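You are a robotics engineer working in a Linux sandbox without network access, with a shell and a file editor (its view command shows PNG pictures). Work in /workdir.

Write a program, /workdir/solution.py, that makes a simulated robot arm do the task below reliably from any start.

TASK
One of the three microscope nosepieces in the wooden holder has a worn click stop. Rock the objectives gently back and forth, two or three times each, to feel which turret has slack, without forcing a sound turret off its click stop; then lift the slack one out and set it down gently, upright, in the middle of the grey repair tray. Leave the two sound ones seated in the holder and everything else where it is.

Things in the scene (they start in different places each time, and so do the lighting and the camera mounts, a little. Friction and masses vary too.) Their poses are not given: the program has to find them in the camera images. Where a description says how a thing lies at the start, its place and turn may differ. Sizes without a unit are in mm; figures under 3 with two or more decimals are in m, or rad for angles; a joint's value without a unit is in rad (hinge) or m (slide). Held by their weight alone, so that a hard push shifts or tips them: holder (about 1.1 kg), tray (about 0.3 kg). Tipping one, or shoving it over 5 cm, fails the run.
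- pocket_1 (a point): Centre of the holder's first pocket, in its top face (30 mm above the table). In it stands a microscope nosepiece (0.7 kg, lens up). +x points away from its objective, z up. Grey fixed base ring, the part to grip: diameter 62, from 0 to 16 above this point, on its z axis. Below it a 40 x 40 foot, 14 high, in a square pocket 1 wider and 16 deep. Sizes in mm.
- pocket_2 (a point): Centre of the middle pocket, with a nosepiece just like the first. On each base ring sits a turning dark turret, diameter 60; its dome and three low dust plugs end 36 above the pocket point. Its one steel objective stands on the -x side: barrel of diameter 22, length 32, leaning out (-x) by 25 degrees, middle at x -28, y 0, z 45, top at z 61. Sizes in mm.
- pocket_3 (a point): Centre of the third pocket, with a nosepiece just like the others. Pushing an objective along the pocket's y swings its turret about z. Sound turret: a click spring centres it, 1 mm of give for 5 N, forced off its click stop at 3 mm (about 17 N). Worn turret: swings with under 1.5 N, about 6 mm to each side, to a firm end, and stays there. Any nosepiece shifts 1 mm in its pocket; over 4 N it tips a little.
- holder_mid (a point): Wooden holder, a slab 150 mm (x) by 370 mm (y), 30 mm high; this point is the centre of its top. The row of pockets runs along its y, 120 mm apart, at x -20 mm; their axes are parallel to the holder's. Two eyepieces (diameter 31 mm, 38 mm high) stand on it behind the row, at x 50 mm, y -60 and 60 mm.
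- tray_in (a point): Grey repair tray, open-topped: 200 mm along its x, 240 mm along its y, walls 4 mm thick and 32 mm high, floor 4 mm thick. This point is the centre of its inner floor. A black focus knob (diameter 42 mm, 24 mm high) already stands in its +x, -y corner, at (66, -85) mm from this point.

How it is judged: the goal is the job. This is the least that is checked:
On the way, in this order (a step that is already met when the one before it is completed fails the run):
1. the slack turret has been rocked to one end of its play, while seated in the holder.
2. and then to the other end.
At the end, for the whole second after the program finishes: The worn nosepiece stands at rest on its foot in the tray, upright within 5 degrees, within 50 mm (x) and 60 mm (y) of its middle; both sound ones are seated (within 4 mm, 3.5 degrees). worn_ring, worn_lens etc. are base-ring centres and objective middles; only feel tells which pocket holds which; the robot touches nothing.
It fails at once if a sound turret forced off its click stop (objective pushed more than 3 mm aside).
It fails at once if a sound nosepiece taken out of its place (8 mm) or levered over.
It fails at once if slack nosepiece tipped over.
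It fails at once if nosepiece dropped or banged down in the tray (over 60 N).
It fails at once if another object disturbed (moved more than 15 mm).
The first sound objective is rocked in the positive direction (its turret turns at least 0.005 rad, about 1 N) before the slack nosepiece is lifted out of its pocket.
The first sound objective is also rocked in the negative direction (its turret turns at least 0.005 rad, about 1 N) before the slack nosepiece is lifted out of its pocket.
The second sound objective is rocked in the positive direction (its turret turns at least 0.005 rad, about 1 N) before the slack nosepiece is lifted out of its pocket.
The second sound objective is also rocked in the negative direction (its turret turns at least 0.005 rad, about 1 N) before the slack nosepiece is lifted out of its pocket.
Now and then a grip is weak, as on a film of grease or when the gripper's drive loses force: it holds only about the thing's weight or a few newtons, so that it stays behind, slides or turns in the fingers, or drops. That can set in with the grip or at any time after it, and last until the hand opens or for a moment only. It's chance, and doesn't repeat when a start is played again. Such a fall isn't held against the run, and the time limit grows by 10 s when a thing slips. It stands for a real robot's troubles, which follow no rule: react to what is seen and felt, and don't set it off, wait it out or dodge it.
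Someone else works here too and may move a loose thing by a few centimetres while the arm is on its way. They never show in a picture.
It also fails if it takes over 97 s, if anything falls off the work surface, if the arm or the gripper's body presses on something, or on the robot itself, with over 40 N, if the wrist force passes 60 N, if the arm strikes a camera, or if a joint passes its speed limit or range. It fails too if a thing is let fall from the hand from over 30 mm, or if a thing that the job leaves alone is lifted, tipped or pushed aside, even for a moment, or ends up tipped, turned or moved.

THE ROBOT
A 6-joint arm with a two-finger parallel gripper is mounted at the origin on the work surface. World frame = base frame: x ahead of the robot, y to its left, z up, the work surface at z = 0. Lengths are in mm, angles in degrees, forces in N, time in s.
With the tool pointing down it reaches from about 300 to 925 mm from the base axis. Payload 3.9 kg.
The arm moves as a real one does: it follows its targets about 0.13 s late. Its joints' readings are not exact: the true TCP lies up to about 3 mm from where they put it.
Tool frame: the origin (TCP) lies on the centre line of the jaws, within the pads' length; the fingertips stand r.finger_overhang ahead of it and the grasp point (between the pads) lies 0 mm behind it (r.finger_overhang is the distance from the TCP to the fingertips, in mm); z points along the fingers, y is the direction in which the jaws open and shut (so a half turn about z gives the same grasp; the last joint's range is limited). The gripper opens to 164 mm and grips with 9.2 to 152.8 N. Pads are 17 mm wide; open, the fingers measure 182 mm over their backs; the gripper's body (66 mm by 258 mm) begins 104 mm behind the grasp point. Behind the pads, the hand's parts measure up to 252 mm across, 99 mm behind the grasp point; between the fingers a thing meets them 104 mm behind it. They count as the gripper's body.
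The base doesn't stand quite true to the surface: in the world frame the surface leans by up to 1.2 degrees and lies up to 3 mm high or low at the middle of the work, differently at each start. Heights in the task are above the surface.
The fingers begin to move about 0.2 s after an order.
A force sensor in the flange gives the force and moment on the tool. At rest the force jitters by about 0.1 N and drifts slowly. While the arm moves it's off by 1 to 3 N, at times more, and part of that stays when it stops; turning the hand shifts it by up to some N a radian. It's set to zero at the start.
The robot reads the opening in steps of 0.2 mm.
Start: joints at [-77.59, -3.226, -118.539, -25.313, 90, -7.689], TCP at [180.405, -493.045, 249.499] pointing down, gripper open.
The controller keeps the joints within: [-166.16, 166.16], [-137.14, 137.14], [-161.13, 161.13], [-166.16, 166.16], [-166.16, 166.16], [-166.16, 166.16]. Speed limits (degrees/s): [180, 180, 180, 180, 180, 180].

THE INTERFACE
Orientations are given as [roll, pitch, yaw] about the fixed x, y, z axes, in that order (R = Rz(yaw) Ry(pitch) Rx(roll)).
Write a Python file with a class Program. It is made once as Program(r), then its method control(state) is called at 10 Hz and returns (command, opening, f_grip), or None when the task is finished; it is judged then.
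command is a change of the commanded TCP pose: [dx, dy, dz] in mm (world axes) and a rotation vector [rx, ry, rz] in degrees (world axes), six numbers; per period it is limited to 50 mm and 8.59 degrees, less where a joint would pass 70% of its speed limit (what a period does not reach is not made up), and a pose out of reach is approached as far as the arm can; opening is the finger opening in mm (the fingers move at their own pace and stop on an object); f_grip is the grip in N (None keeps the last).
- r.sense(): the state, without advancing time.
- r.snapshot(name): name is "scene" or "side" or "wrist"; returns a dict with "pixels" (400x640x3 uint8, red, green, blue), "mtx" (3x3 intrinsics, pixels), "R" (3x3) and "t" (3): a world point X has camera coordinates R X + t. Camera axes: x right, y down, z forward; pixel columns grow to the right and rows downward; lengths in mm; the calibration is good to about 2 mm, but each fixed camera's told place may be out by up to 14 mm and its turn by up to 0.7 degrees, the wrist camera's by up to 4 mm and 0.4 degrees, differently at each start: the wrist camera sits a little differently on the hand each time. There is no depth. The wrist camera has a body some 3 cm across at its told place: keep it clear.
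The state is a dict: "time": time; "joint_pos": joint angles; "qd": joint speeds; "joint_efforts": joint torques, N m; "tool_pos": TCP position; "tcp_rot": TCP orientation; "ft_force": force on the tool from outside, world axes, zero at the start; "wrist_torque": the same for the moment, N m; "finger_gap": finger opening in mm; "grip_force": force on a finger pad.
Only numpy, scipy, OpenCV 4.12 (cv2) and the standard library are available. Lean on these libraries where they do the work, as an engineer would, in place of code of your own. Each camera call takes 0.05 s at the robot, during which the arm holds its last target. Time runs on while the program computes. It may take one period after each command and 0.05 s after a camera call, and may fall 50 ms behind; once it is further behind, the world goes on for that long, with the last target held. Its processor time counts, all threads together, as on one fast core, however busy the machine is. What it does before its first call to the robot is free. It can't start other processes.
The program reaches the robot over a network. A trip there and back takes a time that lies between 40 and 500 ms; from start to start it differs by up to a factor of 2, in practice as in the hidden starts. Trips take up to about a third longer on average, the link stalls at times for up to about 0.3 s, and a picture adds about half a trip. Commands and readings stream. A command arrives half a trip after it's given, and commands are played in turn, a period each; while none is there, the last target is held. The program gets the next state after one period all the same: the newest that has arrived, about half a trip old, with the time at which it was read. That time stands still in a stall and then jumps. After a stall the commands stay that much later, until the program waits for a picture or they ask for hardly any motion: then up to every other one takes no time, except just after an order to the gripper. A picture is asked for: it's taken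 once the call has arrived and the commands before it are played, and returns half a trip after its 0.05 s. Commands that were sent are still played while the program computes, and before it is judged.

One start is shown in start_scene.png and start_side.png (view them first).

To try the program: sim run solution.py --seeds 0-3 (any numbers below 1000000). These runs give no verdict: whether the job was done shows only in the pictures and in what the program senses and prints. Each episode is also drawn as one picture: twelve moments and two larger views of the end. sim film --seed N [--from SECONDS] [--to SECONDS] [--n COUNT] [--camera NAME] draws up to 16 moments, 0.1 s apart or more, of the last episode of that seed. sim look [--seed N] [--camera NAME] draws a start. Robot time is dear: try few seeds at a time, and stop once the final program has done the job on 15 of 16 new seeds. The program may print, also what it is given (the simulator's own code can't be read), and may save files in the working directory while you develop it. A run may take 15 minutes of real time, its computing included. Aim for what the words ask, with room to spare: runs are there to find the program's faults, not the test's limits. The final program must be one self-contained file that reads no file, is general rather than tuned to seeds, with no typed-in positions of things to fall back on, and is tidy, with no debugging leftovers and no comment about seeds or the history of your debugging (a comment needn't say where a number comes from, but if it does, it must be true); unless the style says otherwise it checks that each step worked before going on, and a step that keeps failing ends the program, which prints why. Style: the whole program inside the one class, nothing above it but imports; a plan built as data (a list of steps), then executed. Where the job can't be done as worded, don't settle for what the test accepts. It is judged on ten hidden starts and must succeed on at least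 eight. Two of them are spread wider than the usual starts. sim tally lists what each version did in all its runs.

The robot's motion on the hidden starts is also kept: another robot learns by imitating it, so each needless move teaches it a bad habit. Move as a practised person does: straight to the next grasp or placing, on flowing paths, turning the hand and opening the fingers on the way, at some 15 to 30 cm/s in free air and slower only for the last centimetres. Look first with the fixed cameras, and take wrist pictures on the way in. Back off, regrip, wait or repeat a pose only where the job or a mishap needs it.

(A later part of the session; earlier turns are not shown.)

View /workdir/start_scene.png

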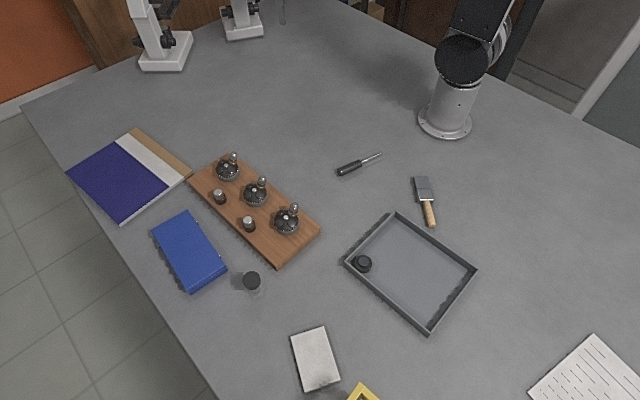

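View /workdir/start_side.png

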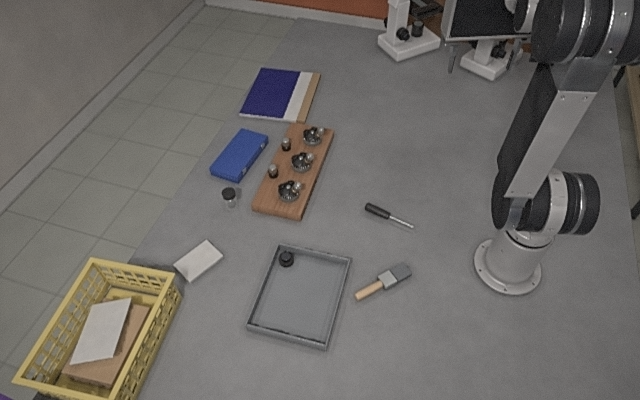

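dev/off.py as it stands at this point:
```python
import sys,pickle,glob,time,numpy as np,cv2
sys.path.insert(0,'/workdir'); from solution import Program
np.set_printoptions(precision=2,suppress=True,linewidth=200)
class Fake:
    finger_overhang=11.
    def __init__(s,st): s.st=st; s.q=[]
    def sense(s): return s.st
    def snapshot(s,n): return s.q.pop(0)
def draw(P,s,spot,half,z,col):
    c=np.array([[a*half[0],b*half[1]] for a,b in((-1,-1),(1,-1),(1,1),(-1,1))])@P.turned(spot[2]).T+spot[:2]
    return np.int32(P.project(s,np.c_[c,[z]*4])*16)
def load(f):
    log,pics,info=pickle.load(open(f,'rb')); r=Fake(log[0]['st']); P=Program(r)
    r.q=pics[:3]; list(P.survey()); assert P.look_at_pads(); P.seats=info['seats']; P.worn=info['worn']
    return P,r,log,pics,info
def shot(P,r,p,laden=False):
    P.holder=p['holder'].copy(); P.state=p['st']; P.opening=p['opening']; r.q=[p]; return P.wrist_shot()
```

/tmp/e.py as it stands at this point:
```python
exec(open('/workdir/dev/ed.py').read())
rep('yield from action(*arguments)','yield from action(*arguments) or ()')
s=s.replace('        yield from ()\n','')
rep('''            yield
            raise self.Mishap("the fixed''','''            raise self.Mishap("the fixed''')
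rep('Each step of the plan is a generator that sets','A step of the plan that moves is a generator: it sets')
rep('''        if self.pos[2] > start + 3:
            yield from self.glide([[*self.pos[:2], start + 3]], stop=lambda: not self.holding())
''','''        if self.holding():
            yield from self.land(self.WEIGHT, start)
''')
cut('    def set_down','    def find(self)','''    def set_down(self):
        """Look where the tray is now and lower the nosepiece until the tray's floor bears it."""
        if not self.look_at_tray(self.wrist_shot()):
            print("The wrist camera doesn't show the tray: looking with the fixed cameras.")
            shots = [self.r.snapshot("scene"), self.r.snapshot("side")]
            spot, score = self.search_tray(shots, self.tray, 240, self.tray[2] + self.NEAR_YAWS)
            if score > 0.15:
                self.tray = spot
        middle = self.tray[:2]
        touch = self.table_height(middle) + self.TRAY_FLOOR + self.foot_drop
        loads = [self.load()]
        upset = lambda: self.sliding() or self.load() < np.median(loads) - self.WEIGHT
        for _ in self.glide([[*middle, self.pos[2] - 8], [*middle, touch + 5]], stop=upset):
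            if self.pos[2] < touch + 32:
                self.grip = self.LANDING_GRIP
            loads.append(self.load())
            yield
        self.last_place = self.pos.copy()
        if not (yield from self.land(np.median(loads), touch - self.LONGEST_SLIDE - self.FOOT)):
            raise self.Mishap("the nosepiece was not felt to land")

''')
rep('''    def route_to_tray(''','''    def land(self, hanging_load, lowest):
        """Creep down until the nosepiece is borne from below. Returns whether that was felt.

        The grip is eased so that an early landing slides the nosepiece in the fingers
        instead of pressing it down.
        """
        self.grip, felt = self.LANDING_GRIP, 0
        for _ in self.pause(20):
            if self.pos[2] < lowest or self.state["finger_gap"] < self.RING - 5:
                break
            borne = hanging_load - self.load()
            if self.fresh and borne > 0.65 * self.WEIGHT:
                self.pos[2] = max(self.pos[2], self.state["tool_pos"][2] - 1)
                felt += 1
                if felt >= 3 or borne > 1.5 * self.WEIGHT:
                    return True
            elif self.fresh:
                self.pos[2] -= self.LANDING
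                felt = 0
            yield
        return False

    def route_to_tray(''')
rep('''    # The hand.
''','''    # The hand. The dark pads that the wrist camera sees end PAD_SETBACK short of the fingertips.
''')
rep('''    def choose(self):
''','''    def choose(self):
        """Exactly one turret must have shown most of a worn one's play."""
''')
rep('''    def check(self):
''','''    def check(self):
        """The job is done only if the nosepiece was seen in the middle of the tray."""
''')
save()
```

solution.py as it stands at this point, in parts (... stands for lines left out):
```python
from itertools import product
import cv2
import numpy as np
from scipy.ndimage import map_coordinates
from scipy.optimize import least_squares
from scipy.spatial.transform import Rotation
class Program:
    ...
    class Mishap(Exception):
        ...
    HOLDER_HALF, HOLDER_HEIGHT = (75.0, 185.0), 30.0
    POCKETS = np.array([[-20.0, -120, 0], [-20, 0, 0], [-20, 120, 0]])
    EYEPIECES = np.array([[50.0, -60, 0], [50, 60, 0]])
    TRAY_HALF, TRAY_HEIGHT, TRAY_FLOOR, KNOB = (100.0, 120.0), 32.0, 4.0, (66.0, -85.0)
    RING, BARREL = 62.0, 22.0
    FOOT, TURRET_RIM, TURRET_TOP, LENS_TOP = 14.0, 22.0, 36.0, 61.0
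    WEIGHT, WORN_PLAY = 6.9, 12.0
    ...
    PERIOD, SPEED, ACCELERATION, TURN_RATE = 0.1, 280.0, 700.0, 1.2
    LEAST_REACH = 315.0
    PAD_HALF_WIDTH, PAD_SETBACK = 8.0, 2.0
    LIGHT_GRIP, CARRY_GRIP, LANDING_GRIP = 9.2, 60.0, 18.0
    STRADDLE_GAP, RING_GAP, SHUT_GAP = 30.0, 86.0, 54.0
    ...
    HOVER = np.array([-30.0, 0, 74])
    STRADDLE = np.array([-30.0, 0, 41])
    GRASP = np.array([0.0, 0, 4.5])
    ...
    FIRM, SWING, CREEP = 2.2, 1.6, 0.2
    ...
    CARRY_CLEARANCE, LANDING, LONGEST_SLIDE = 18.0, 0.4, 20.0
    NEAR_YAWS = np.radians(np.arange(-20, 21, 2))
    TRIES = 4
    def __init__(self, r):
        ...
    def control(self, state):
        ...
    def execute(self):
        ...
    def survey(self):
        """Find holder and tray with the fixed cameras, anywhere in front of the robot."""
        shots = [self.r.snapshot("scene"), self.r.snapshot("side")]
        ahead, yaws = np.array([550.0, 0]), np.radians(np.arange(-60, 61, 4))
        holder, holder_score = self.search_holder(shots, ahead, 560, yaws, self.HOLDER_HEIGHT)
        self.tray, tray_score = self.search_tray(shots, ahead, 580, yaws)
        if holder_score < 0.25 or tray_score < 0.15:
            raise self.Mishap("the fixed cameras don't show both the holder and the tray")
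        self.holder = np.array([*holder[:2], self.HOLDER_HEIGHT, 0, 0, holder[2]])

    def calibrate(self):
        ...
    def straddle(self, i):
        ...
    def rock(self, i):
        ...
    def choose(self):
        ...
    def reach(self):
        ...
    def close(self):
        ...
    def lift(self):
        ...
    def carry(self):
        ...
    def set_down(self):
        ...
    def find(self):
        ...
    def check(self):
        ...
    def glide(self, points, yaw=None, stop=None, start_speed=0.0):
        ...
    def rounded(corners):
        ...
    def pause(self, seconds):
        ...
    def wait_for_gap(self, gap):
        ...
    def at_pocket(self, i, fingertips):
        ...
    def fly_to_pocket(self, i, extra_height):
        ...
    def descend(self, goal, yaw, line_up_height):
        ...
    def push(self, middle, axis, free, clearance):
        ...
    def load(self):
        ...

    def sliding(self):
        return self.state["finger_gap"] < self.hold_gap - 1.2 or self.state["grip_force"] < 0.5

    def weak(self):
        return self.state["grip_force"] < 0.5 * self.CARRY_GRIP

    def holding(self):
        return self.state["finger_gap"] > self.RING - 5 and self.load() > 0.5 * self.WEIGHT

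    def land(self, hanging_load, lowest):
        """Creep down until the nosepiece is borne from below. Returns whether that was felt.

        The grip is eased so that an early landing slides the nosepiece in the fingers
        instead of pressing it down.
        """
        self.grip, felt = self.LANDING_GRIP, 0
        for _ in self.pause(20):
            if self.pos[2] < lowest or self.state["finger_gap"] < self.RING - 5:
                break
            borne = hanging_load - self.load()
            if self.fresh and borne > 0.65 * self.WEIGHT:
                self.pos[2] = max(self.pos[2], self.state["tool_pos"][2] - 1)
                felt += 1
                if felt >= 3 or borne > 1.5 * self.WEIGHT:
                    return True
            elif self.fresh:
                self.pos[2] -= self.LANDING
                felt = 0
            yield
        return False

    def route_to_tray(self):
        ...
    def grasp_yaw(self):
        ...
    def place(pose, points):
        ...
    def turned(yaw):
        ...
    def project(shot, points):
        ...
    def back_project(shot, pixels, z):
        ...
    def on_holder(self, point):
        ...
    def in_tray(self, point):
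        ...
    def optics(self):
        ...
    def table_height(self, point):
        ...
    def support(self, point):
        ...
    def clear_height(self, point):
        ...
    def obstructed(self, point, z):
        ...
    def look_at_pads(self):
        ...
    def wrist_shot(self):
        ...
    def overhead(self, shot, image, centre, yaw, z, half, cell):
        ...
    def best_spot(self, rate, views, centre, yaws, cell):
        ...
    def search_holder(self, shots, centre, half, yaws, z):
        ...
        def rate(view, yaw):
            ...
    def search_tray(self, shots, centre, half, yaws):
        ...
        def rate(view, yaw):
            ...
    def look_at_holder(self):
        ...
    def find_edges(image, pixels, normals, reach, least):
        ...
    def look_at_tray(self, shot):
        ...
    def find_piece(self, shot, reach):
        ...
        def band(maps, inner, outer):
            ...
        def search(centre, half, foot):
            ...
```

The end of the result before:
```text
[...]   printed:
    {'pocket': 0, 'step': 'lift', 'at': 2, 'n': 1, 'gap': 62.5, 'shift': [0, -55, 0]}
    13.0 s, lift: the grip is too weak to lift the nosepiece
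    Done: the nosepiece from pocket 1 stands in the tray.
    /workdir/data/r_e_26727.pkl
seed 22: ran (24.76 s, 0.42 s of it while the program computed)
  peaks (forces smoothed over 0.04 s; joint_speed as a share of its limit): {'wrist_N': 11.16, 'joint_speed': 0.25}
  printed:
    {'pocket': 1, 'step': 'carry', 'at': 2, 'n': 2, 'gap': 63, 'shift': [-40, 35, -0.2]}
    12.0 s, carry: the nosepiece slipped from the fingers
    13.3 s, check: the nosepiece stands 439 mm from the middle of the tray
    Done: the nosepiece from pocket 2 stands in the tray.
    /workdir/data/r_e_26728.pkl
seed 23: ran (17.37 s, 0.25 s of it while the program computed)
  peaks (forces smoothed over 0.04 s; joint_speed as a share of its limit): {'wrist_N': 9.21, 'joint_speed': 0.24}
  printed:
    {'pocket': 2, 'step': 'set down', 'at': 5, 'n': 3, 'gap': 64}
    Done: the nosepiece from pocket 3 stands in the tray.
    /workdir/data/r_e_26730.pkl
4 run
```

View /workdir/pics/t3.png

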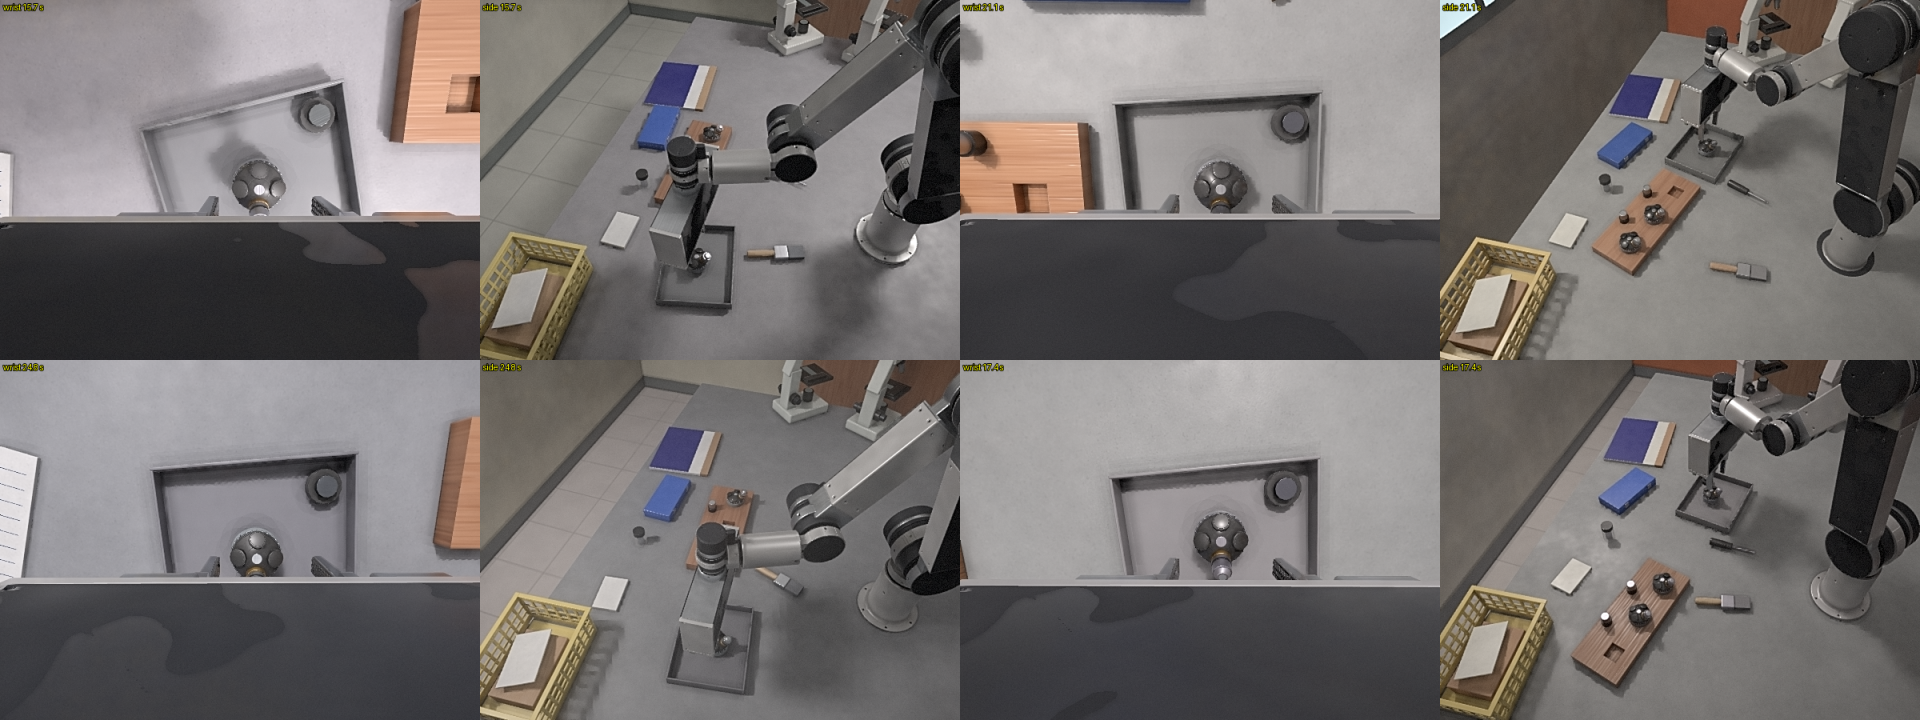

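```bash
cd /workdir; cat > /tmp/e.py <<'E'
exec(open('/workdir/dev/ed.py').read())
rep('''            if self.pos[2] < lowest or self.state["finger_gap"] < self.RING - 5:
''','''            if self.pos[2] < lowest or not self.between_pads():
''')
rep('''    def holding(self):
        return self.state["finger_gap"] > self.RING - 5 and self.load() > 0.5 * self.WEIGHT
''','''    def between_pads(self):
        return self.state["finger_gap"] > self.RING - 5 and self.state["grip_force"] > 0.5

    def holding(self):
        return self.between_pads() and self.load() > 0.5 * self.WEIGHT
''')
save()
E
python3 /tmp/e.py; cat > dev/t9.py <<'E'
from off import *
orig=Program.best_spot; second=[]
def bs(s,rate,views,centre,yaws,cell):
    spot,sc=orig(s,rate,views,centre,yaws,cell)
    def r2(v,yaw):
        m=rate(v,yaw); n=np.array(m.shape)//2; o=(spot[:2]-centre[:2])@s.turned(yaw)/cell+n
        g=np.mgrid[:m.shape[0],:m.shape[1]]; m[np.hypot(g[0]-o[0],g[1]-o[1])*cell<70]=-1; return m
    second.append('%.2f/%.2f'%(sc,orig(s,r2,views,centre,yaws[::2],cell)[1])); return spot,sc
Program.best_spot=bs
for f in sorted(glob.glob('data/r_[bde]_*')):
    second.clear(); P,r,log,pics,info=load(f); P.holder=info['holder']
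    c=[l['st']['tool_pos'] for l in log if l['step'] in('carry',)]+[l['st']['tool_pos'] for l in log if l['step']=='set down'][:2]
    pts=np.array([P.on_holder(p) for p in c]); room=min(np.linalg.norm(pts-p,axis=1).min()-rad for p,rad in P.optics())
    print(f[5:],second,'room from centre %.0f'%room,'max foot h %.0f'%max(p[2]-29.5-P.table_height(p) for p in c),'worn',P.worn)
rng=np.random.default_rng(0); kinds={}; worst=0; wt=0
for k in range(400):
    sg=rng.choice([-1,1]); P.holder=np.array([rng.uniform(400,700),sg*rng.uniform(50,330),30,0,0,rng.uniform(-.55,.55)]); P.seats={}
    P.tray=np.array([rng.uniform(400,680),P.holder[1]-sg*rng.uniform(350,480),0]); P.worn=int(rng.integers(3)); P.foot_drop=29.5
    P.pos=P.at_pocket(P.worn,P.GRASP)+[0,0,16]; R=P.route_to_tray(); kind=(len(R),int(R[0][2])); kinds[kind]=kinds.get(kind,0)+1
    last=P.pos.copy(); n=0
    for _ in P.glide(R,start_speed=40): worst=max(worst,np.linalg.norm(P.pos-last)); last=P.pos.copy(); n+=1
    wt=max(wt,n); assert np.allclose(P.pos,R[-1])
print(kinds,worst,wt)
E
OMP_NUM_THREADS=1 python3 dev/t9.py; awk 'length>112' solution.py | wc -l; sed -n 228,470p solution.py
```

```text
1
        raise self.Mishap("the nosepiece slipped from the fingers")

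    def set_down(self):
        """Look where the tray is now and lower the nosepiece until the tray's floor bears it."""
        if not self.look_at_tray(self.wrist_shot()):
            print("The wrist camera doesn't show the tray: looking with the fixed cameras.")
            shots = [self.r.snapshot("scene"), self.r.snapshot("side")]
            spot, score = self.search_tray(shots, self.tray, 240, self.tray[2] + self.NEAR_YAWS)
            if score > 0.15:
                self.tray = spot
        middle = self.tray[:2]
        touch = self.table_height(middle) + self.TRAY_FLOOR + self.foot_drop
        loads = [self.load()]
        upset = lambda: self.sliding() or self.load() < np.median(loads) - self.WEIGHT
        for _ in self.glide([[*middle, self.pos[2] - 8], [*middle, touch + 5]], stop=upset):
            if self.pos[2] < touch + 32:
                self.grip = self.LANDING_GRIP
            loads.append(self.load())
            yield
        self.last_place = self.pos.copy()
        if not (yield from self.land(np.median(loads), touch - self.LONGEST_SLIDE - self.FOOT)):
            raise self.Mishap("the nosepiece was not felt to land")

    def find(self):
        """Open, rise clear, and find the nosepiece standing near where it left the hand."""
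        self.opening = self.RING_GAP
        yield
        yield from self.wait_for_gap(self.RING + 2)
        views = [(self.last_place - self.rot.apply([50, 0, 0]), self.table_height(self.pos) + 170, 170)]
        if np.linalg.norm((self.pos - self.last_place)[:2]) < 10:
            views.insert(0, (self.pos, self.clear_height(self.pos), 30))
        for place, height, reach in views:
            yield from self.glide([[*self.pos[:2], height], [*place[:2], height]])
            shot = self.wrist_shot()
            if np.linalg.norm(self.pos[:2] - self.tray[:2]) < 120:
                self.look_at_tray(shot)
            self.piece = self.find_piece(shot, reach)
            if self.piece is not None:
                return
        raise self.Mishap("the nosepiece is not seen standing upright")

    def check(self):
        """The job is done only if the nosepiece was seen in the middle of the tray."""
        miss = np.linalg.norm(self.piece[:2] - self.tray[:2])
        if miss > 25:
            raise self.Mishap(f"the nosepiece stands {miss:.0f} mm from the middle of the tray")

    # ------------------------------------------------------------------ moving and feeling

    def glide(self, points, yaw=None, stop=None, start_speed=0.0):
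        """Follow the points on a rounded path. Returns False if stop() cut it short."""
        corners = np.vstack([self.pos, *points])
        corners = corners[np.r_[np.linalg.norm(np.diff(corners, axis=0), axis=1) > 0.01, True]]
        path = self.rounded(corners)
        first = self.rot
        goal = first if yaw is None else Rotation.from_euler("xyz", [np.pi, 0, yaw])
        turn = (goal * first.inv()).as_rotvec()
        chords = np.diff(path, axis=0)
        steps = np.linalg.norm(chords, axis=1) + 1e-9
        along = np.r_[0, np.cumsum(steps)]
        bend = np.linalg.norm(np.diff(chords / steps[:, None], axis=0), axis=1) / steps[1:]
        speed = np.r_[start_speed, np.minimum(self.SPEED, np.sqrt(self.ACCELERATION / (bend + 1e-9))), 0]
        gain = 2 * self.ACCELERATION * along
        square = np.minimum(np.minimum.accumulate(speed ** 2 - gain) + gain,
                            np.minimum.accumulate((speed ** 2 + gain)[::-1])[::-1] - gain)
        speed = np.sqrt(np.maximum(square, 1))
        times = np.r_[0, np.cumsum(2 * steps / (speed[1:] + speed[:-1]))]
        duration = max(times[-1], 1.5 * np.linalg.norm(turn) / self.TURN_RATE)
        for share in np.linspace(0, 1, int(np.ceil(duration / self.PERIOD)) + 1)[1:]:
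            if stop and stop():
                return False
            self.pos = np.array([np.interp(share * times[-1], times, c) for c in path.T])
            self.rot = Rotation.from_rotvec(turn * share ** 2 * (3 - 2 * share)) * first
            yield
        return True

    @staticmethod
    def rounded(corners):
        """A dense path through the corners; those next to an upright leg are cut less."""
        u = np.linspace(0, 1, 25)[1:, None]
        path = [corners[:1]]
        for a, b, c in zip(corners, corners[1:], corners[2:]):
            cut = []
            for leg in (a - b, c - b):
                length = np.linalg.norm(leg) + 1e-9
                reach = 10 if abs(leg[2]) > 0.9 * length else 60
                cut.append(b + leg * min(0.45, reach / length))
            path.append(path[-1][-1] + u * (cut[0] - path[-1][-1]))
            path.append((1 - u) ** 2 * cut[0] + 2 * u * (1 - u) * b + u ** 2 * cut[1])
        path.append(path[-1][-1] + u * (corners[-1] - path[-1][-1]))
        return np.vstack(path)

    def pause(self, seconds):
        for _ in range(round(seconds / self.PERIOD)):
            yield

    def wait_for_gap(self, gap):
        for _ in self.pause(2):
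            if self.state["finger_gap"] > gap:
                return
            yield
        raise self.Mishap("the fingers don't open")

    def at_pocket(self, i, fingertips):
        return self.place(self.holder, self.POCKETS[i] + fingertips) + self.tip

    def fly_to_pocket(self, i, extra_height):
        """Rise clear of the objectives, fly to above pocket i and look at the holder from there."""
        goal = self.at_pocket(i, self.HOVER) + [0, 0, extra_height]
        route = [goal]
        if self.pos[2] < goal[2] - 10:
            clear = self.table_height(self.pos) + self.HOLDER_HEIGHT + self.HOVER[2] + self.tip[2]
            route.insert(0, [*(self.pos + self.rot.apply([0, 2, 0]))[:2], clear])
        yield from self.glide(route, self.holder[5])
        self.look_at_holder()
        self.seats[i] = self.place(self.holder, self.POCKETS[i])[2]

    def descend(self, goal, yaw, line_up_height):
        """Line up over the goal and go down to it; back out if the fingers meet anything."""
        start = self.pos.copy()
        before = self.state["ft_force"][2]
        bumped = lambda: self.state["tool_pos"][2] < start[2] - 2 and (
            self.state["ft_force"][2] - before > 10 or self.state["grip_force"] > 3)
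        route = [[*goal[:2], max(line_up_height, goal[2])], goal]
        if not (yield from self.glide(route, yaw, stop=bumped)):
            yield from self.glide([[*self.pos[:2], start[2] + 10]])
            raise self.Mishap("the fingers met something on the way down")

    def push(self, middle, axis, free, clearance):
        """Move along axis, briskly as far as free, then creep until the objective feels firm.

        Returns how far from middle that was. Only one pad touches, and the pad reading is
        the mean of the two.
        """
        along = lambda point: (point - middle) @ axis
        step = 0.0
        for _ in self.pause(10):
            reached, force = along(self.state["tool_pos"]), 2 * self.state["grip_force"]
            if force > self.FIRM and reached > 0:
                return reached
            if reached > clearance + self.WORN_PLAY + 2:
                break
            left = free - along(self.pos)
            if left > self.CREEP:
                step = min(self.SWING, step + self.SWING / 2, max(0.6 * left, self.CREEP))
            elif self.fresh and along(self.pos) < reached + 2:
                swinging = clearance + 2.5 < reached < clearance + self.WORN_PLAY / 2 - 1.5
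                step = self.CREEP * (2 if swinging else 1)
            else:
                step = 0
            self.pos += axis * step
            yield
        yield from self.glide([middle])
        raise self.Mishap("no firm end was felt")

    def load(self):
        return self.empty_force - self.state["ft_force"][2]

    def sliding(self):
        return self.state["finger_gap"] < self.hold_gap - 1.2 or self.state["grip_force"] < 0.5

    def weak(self):
        return self.state["grip_force"] < 0.5 * self.CARRY_GRIP

    def between_pads(self):
        return self.state["finger_gap"] > self.RING - 5 and self.state["grip_force"] > 0.5

    def holding(self):
        return self.between_pads() and self.load() > 0.5 * self.WEIGHT

    def land(self, hanging_load, lowest):
        """Creep down until the nosepiece is borne from below. Returns whether that was felt.

        The grip is eased so that an early landing slides the nosepiece in the fingers
        instead of pressing it down.
        """
        self.grip, felt = self.LANDING_GRIP, 0
        for _ in self.pause(20):
            if self.pos[2] < lowest or not self.between_pads():
                break
            borne = hanging_load - self.load()
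            if self.fresh and borne > 0.65 * self.WEIGHT:
                self.pos[2] = max(self.pos[2], self.state["tool_pos"][2] - 1)
                felt += 1
                if felt >= 3 or borne > 1.5 * self.WEIGHT:
                    return True
            elif self.fresh:
                self.pos[2] -= self.LANDING
                felt = 0
            yield
        return False

    def route_to_tray(self):
        """Way points from the grasp to above the tray: straight, round the front, or else over."""
        here, there = self.on_holder(self.pos), self.on_holder(self.tray)
        side = np.sign(there[1] - here[1])
        front = self.POCKETS[0, 0] - 100
        bypass = [[front, here[1] + side * 25, 0], [front, side * 165, 0]]
        height = self.LENS_TOP + self.HOLDER_HEIGHT
        corners = [here, there]
        for choice in ([here, there], [here, *bypass, there]):
            path = self.rounded(np.array(choice))
            room = min(np.linalg.norm(path - p, axis=1).min() - radius for p, radius in self.optics())
            nearest = np.linalg.norm(self.place(self.holder, path)[:, :2], axis=1).min()
            if room > 44 and nearest > self.LEAST_REACH:
                corners, height = choice, self.TRAY_HEIGHT
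                break
        route = self.place(self.holder, np.array(corners))
        route[0, :2], route[-1, :2] = self.pos[:2], self.tray[:2]
        for point in route:
            point[2] = self.table_height(point) + height + self.CARRY_CLEARANCE + self.foot_drop
        return route

    def grasp_yaw(self):
        """A hand yaw across the found nosepiece's objective that leaves the fingers most room."""
        now = self.rot.as_euler("xyz")[2]
        square = now + (self.piece[3] - now + np.pi / 2) % np.pi - np.pi / 2
        tips = np.array([[x, side * (self.RING_GAP / 2 + y)]
                         for x in (-11, 0, 11) for y in (-3, 1, 5, 9, 13) for side in (-1, 1)])
        yaws = square + np.radians([0, -20, 20, -40, 40])
        blocked = [sum(self.obstructed(p, self.piece[2] + 1) for p in tips @ self.turned(yaw).T + self.piece[:2])
                   for yaw in yaws]
        return yaws[np.argmin(blocked)]

    # ------------------------------------------------------------------ geometry

    @staticmethod
    def place(pose, points):
        return Rotation.from_euler("xyz", pose[3:]).apply(points) + pose[:3]

    @staticmethod
    def turned(yaw):
        return np.array([[np.cos(yaw), -np.sin(yaw)], [np.sin(yaw), np.cos(yaw)]])

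    @staticmethod
    def project(shot, points):
        rays = (np.asarray(points) @ shot["R"].T + shot["t"]) @ shot["mtx"].T
        return rays[..., :2] / rays[..., 2:]

    @staticmethod
    def back_project(shot, pixels, z):
        """The x and y where the rays through the pixels reach height z."""
        rays = np.insert(pixels, 2, 1, axis=-1) @ np.linalg.inv(shot["mtx"]).T @ shot["R"]
Traceback (most recent call last):
  File "/workdir/dev/t9.py", line 11, in <module>
    second.clear(); P,r,log,pics,info=load(f); P.holder=info['holder']
                                      ~~~~^^^
  File "/workdir/dev/off.py", line 14, in load
    r.q=pics[:3]; list(P.survey()); assert P.look_at_pads(); P.seats=info['seats']; P.worn=info['worn']
                  ~~~~^^^^^^^^^^^^
TypeError: 'NoneType' object is not iterable
```

```bash
cd /workdir; sed -i 's/list(P.survey());/P.survey();/' dev/off.py; python3 - <<'E'
exec(open('/workdir/dev/ed.py').read())
rep('''        blocked = [sum(self.obstructed(p, self.piece[2] + 1) for p in tips @ self.turned(yaw).T + self.piece[:2])
                   for yaw in yaws]
''','''        footprints = [tips @ self.turned(yaw).T + self.piece[:2] for yaw in yaws]
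        blocked = [sum(self.obstructed(p, self.piece[2] + 1) for p in points) for points in footprints]
''')
save()
E
OMP_NUM_THREADS=1 python3 dev/t9.py
```

```text
r_b_7571.pkl ['0.66/0.46', '0.41/0.12'] room from centre 76 max foot h 51 worn 0
r_b_7573.pkl ['0.63/0.46', '0.46/0.10'] room from centre 53 max foot h 51 worn 2
r_b_7577.pkl ['0.63/0.44', '0.48/0.10'] room from centre 52 max foot h 51 worn 0
r_b_7580.pkl ['0.66/0.47', '0.47/0.12'] room from centre 76 max foot h 51 worn 0
r_d_17830.pkl ['0.54/0.41', '0.46/0.17'] room from centre 53 max foot h 51 worn 0
r_d_17832.pkl ['0.65/0.44', '0.47/0.17'] room from centre 51 max foot h 51 worn 1
r_d_17833.pkl ['0.53/0.40', '0.44/0.15'] room from centre 52 max foot h 51 worn 1
r_d_17834.pkl ['0.63/0.45', '0.46/0.14'] room from centre 54 max foot h 51 worn 1
r_d_19524.pkl ['0.57/0.36', '0.52/0.17'] room from centre 77 max foot h 51 worn 0
r_d_19527.pkl ['0.67/0.48', '0.49/0.16'] room from centre 76 max foot h 51 worn 2
r_d_19530.pkl ['0.65/0.47', '0.43/0.09'] room from centre 52 max foot h 51 worn 1
r_d_20038.pkl ['0.65/0.46', '0.48/0.13'] room from centre 53 max foot h 51 worn 0
r_e_26724.pkl ['0.56/0.41', '0.48/0.17'] room from centre 77 max foot h 41 worn 2
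r_e_26727.pkl ['0.67/0.49', '0.45/0.15'] room from centre 77 max foot h 51 worn 0
r_e_26728.pkl ['0.60/0.45', '0.36/0.08'] room from centre 53 max foot h 51 worn 1
r_e_26730.pkl ['0.52/0.37', '0.50/0.14'] room from centre 54 max foot h 51 worn 2
{(2, 138): 28, (4, 79): 233, (2, 79): 139} 27.99833091728366 36
```

```bash
cd /workdir; sed -i 's/tray_score < 0.15/tray_score < 0.2/; s/if score > 0.15:/if score > 0.2:/' solution.py; md5sum solution.py; sim run solution.py --seeds 101-108 | grep -v drawn
cat > dev/ends.py <<'E'
import cv2,numpy as np,glob,sys,os
ims=[]
for s in sys.argv[1:]:
    im=cv2.imread(max(glob.glob('pics/film_*_%s.png'%s),key=os.path.getmtime)); 
    t=np.hstack([im[675:975,150:520],cv2.resize(im[735:1075,700:1100],(353,300)),cv2.resize(im[450:675,900:1200],(400,300))]); cv2.putText(t,s,(5,290),0,.8,(0,255,255),2); ims.append(t)
h=len(ims)//2
cv2.imwrite('pics/t3.png',np.hstack([np.vstack(ims[:h]),np.vstack(ims[h:])]))
E
python3 dev/ends.py $(seq 101 108)
```

View /workdir/pics/t3.png

```text
eccc711757fd2f1f3cdc1d4ad6b5111c  solution.py
seed 101: ran (38.68 s, 0.15 s of it while the program computed)
  peaks (forces smoothed over 0.04 s; joint_speed as a share of its limit): {'wrist_N': 9.93, 'joint_speed': 0.18}
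  printed:
    Pocket 1: 2.0 mm of play.
    Pocket 2: 1.9 mm of play.
    Pocket 3: 12.8 mm of play.
    Done: the nosepiece from pocket 3 stands in the tray.
seed 102: ran (42.63 s, 0.17 s of it while the program computed)
  peaks (forces smoothed over 0.04 s; joint_speed as a share of its limit): {'wrist_N': 9.24, 'joint_speed': 0.21}
  printed:
    Pocket 1: 13.1 mm of play.
    Pocket 2: 1.8 mm of play.
    Pocket 3: 1.7 mm of play.
    Done: the nosepiece from pocket 1 stands in the tray.
seed 103: ran (43.73 s, 0.17 s of it while the program computed)
  peaks (forces smoothed over 0.04 s; joint_speed as a share of its limit): {'wrist_N': 10.24, 'joint_speed': 0.27}
  printed:
    Pocket 1: 13.0 mm of play.
    Pocket 2: 2.3 mm of play.
    Pocket 3: 2.1 mm of play.
    Done: the nosepiece from pocket 1 stands in the tray.
seed 104: ran (42.46 s, 0.2 s of it while the program computed)
  peaks (forces smoothed over 0.04 s; joint_speed as a share of its limit): {'wrist_N': 9.09, 'joint_speed': 0.24}
  printed:
    Pocket 1: 12.9 mm of play.
    Pocket 2: 1.7 mm of play.
    Pocket 3: 1.8 mm of play.
    Done: the nosepiece from pocket 1 stands in the tray.
seed 105: ran (42.2 s, 0.19 s of it while the program computed)
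  peaks (forces smoothed over 0.04 s; joint_speed as a share of its limit): {'wrist_N': 10.56, 'joint_speed': 0.27}
  printed:
    Pocket 1: 1.7 mm of play.
    Pocket 2: 12.8 mm of play.
    Pocket 3: 1.8 mm of play.
    Done: the nosepiece from pocket 2 stands in the tray.
seed 106: ran (43.18 s, 0.19 s of it while the program computed)
  peaks (forces smoothed over 0.04 s; joint_speed as a share of its limit): {'wrist_N': 10.6, 'joint_speed': 0.2}
  printed:
    Pocket 1: 2.0 mm of play.
    Pocket 2: 13.0 mm of play.
    Pocket 3: 2.1 mm of play.
    Done: the nosepiece from pocket 2 stands in the tray.
seed 107: ran (41.38 s, 0.19 s of it while the program computed)
  peaks (forces smoothed over 0.04 s; joint_speed as a share of its limit): {'wrist_N': 12.64, 'joint_speed': 0.21}
  printed:
    Pocket 1: 12.9 mm of play.
    Pocket 2: 1.7 mm of play.
    Pocket 3: 1.6 mm of play.
    Done: the nosepiece from pocket 1 stands in the tray.
seed 108: ran (41.28 s, 0.15 s of it while the program computed)
  peaks (forces smoothed over 0.04 s; joint_speed as a share of its limit): {'wrist_N': 12.83, 'joint_speed': 0.27}
  printed:
    Pocket 1: 13.2 mm of play.
    Pocket 2: 2.1 mm of play.
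    Pocket 3: 2.1 mm of play.
    Done: the nosepiece from pocket 1 stands in the tray.
8 run
```

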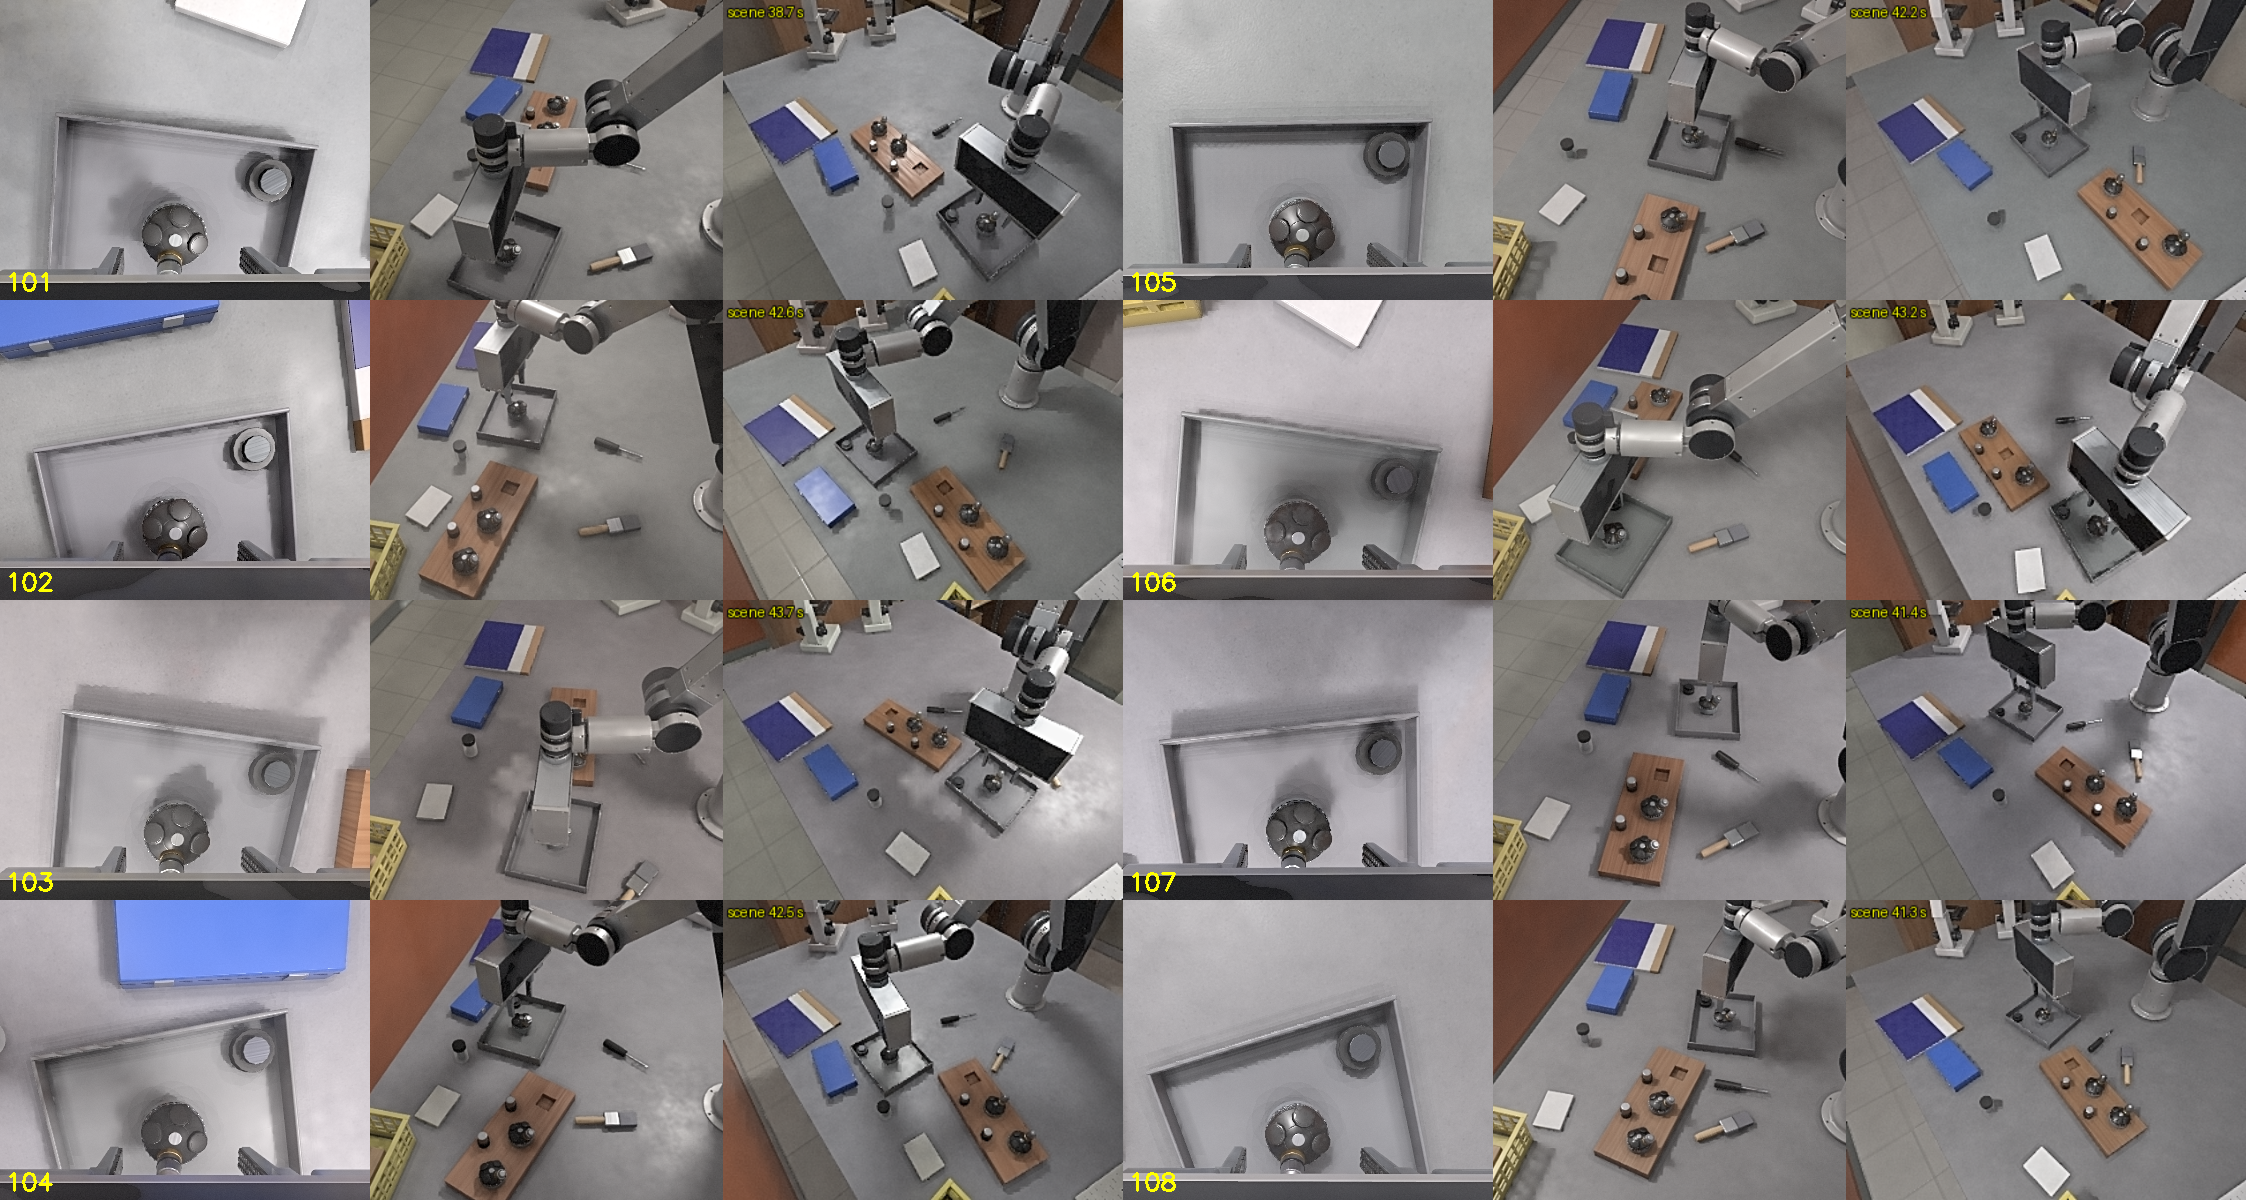

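```bash
cd /workdir; sim run solution.py --seeds 109-116 | grep -v drawn; python3 dev/ends.py $(seq 109 116); md5sum solution.py; sim tally
```

View /workdir/pics/t3.png

```text
seed 109: ran (41.61 s, 0.19 s of it while the program computed)
  peaks (forces smoothed over 0.04 s; joint_speed as a share of its limit): {'wrist_N': 9.56, 'joint_speed': 0.22}
  printed:
    Pocket 1: 13.0 mm of play.
    Pocket 2: 2.0 mm of play.
    Pocket 3: 1.8 mm of play.
    Done: the nosepiece from pocket 1 stands in the tray.
seed 110: ran (43.43 s, 0.17 s of it while the program computed)
  peaks (forces smoothed over 0.04 s; joint_speed as a share of its limit): {'wrist_N': 8.84, 'joint_speed': 0.22}
  printed:
    Pocket 1: 13.1 mm of play.
    Pocket 2: 2.1 mm of play.
    Pocket 3: 2.2 mm of play.
    Done: the nosepiece from pocket 1 stands in the tray.
seed 111: ran (40.33 s, 0.14 s of it while the program computed)
  peaks (forces smoothed over 0.04 s; joint_speed as a share of its limit): {'wrist_N': 8.93, 'joint_speed': 0.22}
  printed:
    Pocket 1: 12.9 mm of play.
    Pocket 2: 2.2 mm of play.
    Pocket 3: 1.7 mm of play.
    Done: the nosepiece from pocket 1 stands in the tray.
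seed 112: ran (42.58 s, 0.17 s of it while the program computed)
  peaks (forces smoothed over 0.04 s; joint_speed as a share of its limit): {'wrist_N': 12.62, 'joint_speed': 0.23}
  printed:
    Pocket 1: 13.0 mm of play.
    Pocket 2: 2.2 mm of play.
    Pocket 3: 2.2 mm of play.
    Done: the nosepiece from pocket 1 stands in the tray.
seed 113: ran (41.89 s, 0.17 s of it while the program computed)
  peaks (forces smoothed over 0.04 s; joint_speed as a share of its limit): {'wrist_N': 9.71, 'joint_speed': 0.24}
  printed:
    Pocket 1: 2.0 mm of play.
    Pocket 2: 13.2 mm of play.
    Pocket 3: 1.8 mm of play.
    Done: the nosepiece from pocket 2 stands in the tray.
seed 114: ran (41.6 s, 0.15 s of it while the program computed)
  peaks (forces smoothed over 0.04 s; joint_speed as a share of its limit): {'wrist_N': 9.51, 'joint_speed': 0.23}
  printed:
    Pocket 1: 13.1 mm of play.
    Pocket 2: 2.1 mm of play.
    Pocket 3: 2.0 mm of play.
    Done: the nosepiece from pocket 1 stands in the tray.
seed 115: ran (39.26 s, 0.18 s of it while the program computed)
  peaks (forces smoothed over 0.04 s; joint_speed as a share of its limit): {'wrist_N': 10.14, 'joint_speed': 0.26}
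  printed:
    Pocket 1: 2.1 mm of play.
    Pocket 2: 2.1 mm of play.
    Pocket 3: 12.7 mm of play.
    Done: the nosepiece from pocket 3 stands in the tray.
seed 116: ran (41.73 s, 0.17 s of it while the program computed)
  peaks (forces smoothed over 0.04 s; joint_speed as a share of its limit): {'wrist_N': 11.48, 'joint_speed': 0.24}
  printed:
    Pocket 1: 2.1 mm of play.
    Pocket 2: 2.2 mm of play.
    Pocket 3: 13.0 mm of play.
    Done: the nosepiece from pocket 3 stands in the tray.
8 run
eccc711757fd2f1f3cdc1d4ad6b5111c  solution.py
version 1, dev/probe0.py: 4 runs, on seeds 0-3; peak wrist force 0 N, highest fall 0 mm, largest shift of a thing to be left alone 0 mm
version 2, dev/probe1.py: 2 runs, on seeds 0-1; peak wrist force 2 N, highest fall 0 mm, largest shift of a thing to be left alone 0 mm
version 3, dev/probe2.py: 2 runs, on seeds 0-1; peak wrist force 16 N, highest fall 0 mm, largest shift of a thing to be left alone 1 mm
version 4, dev/run.py: 2 runs, on seeds 2-3; peak wrist force 10 N, highest fall 0 mm, largest shift of a thing to be left alone 17 mm
version 5, dev/run.py: 4 runs, on seeds 2,4-6; peak wrist force 10 N, highest fall 0 mm, largest shift of a thing to be left alone 1 mm
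version 6, dev/run.py: 4 runs, on seeds 7-10; peak wrist force 10 N, highest fall 28 mm, largest shift of a thing to be left alone 284 mm
version 7, dev/run.py: 8 runs, on seeds 11-18; peak wrist force 11 N, highest fall 0 mm, largest shift of a thing to be left alone 1 mm
version 8, dev/run.py: 4 runs, on seeds 20-23; peak wrist force 34 N, highest fall 7 mm, largest shift of a thing to be left alone 258 mm
version 9, solution.py as it stands: 16 runs, on seeds 101-116; peak wrist force 13 N, highest fall 0 mm, largest shift of a thing to be left alone 2 mm
```

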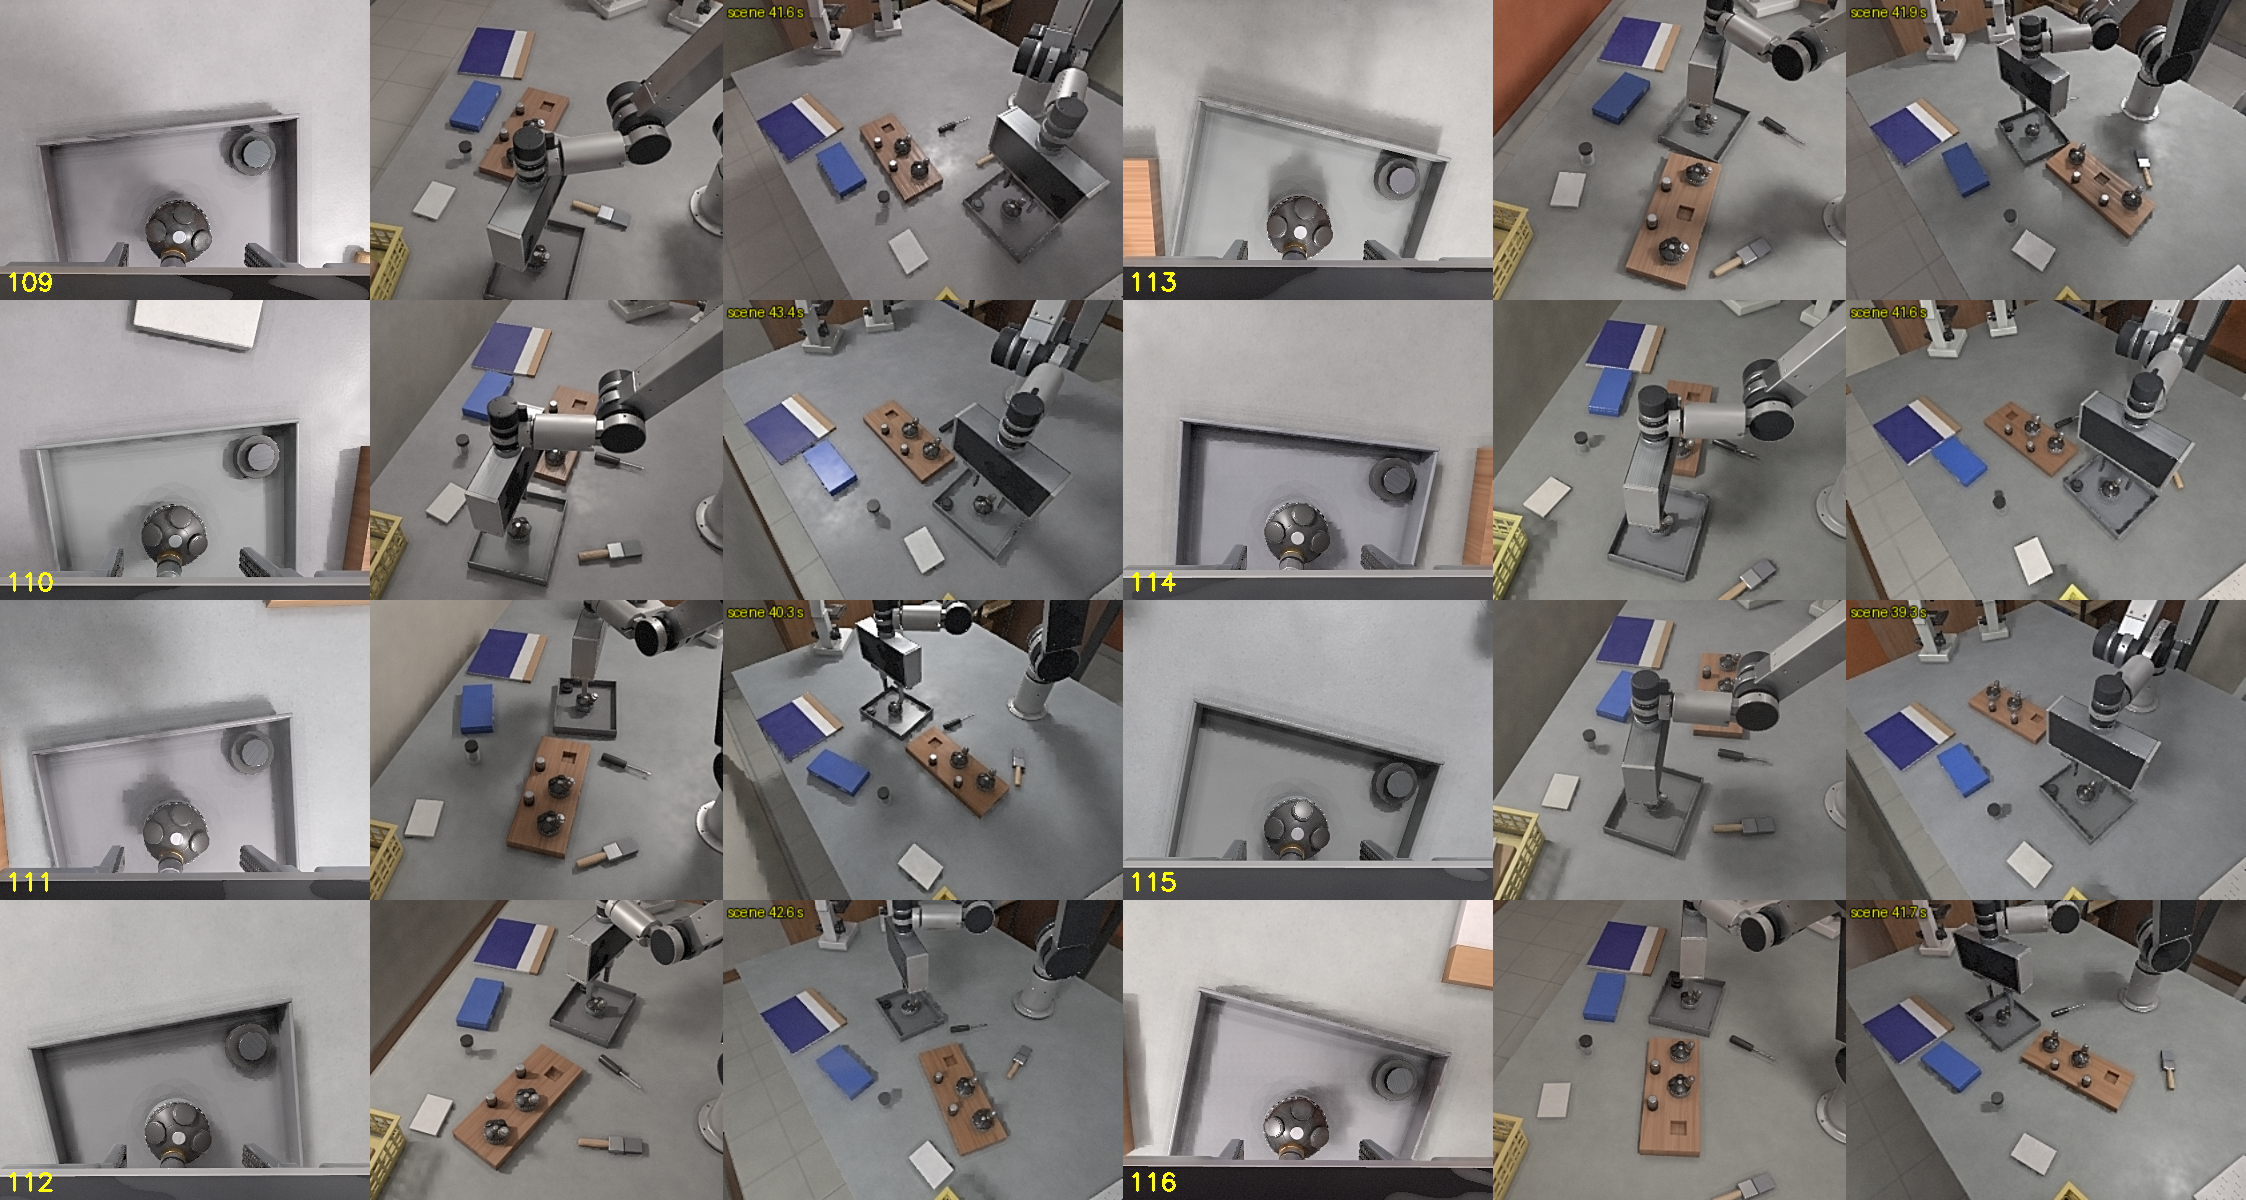

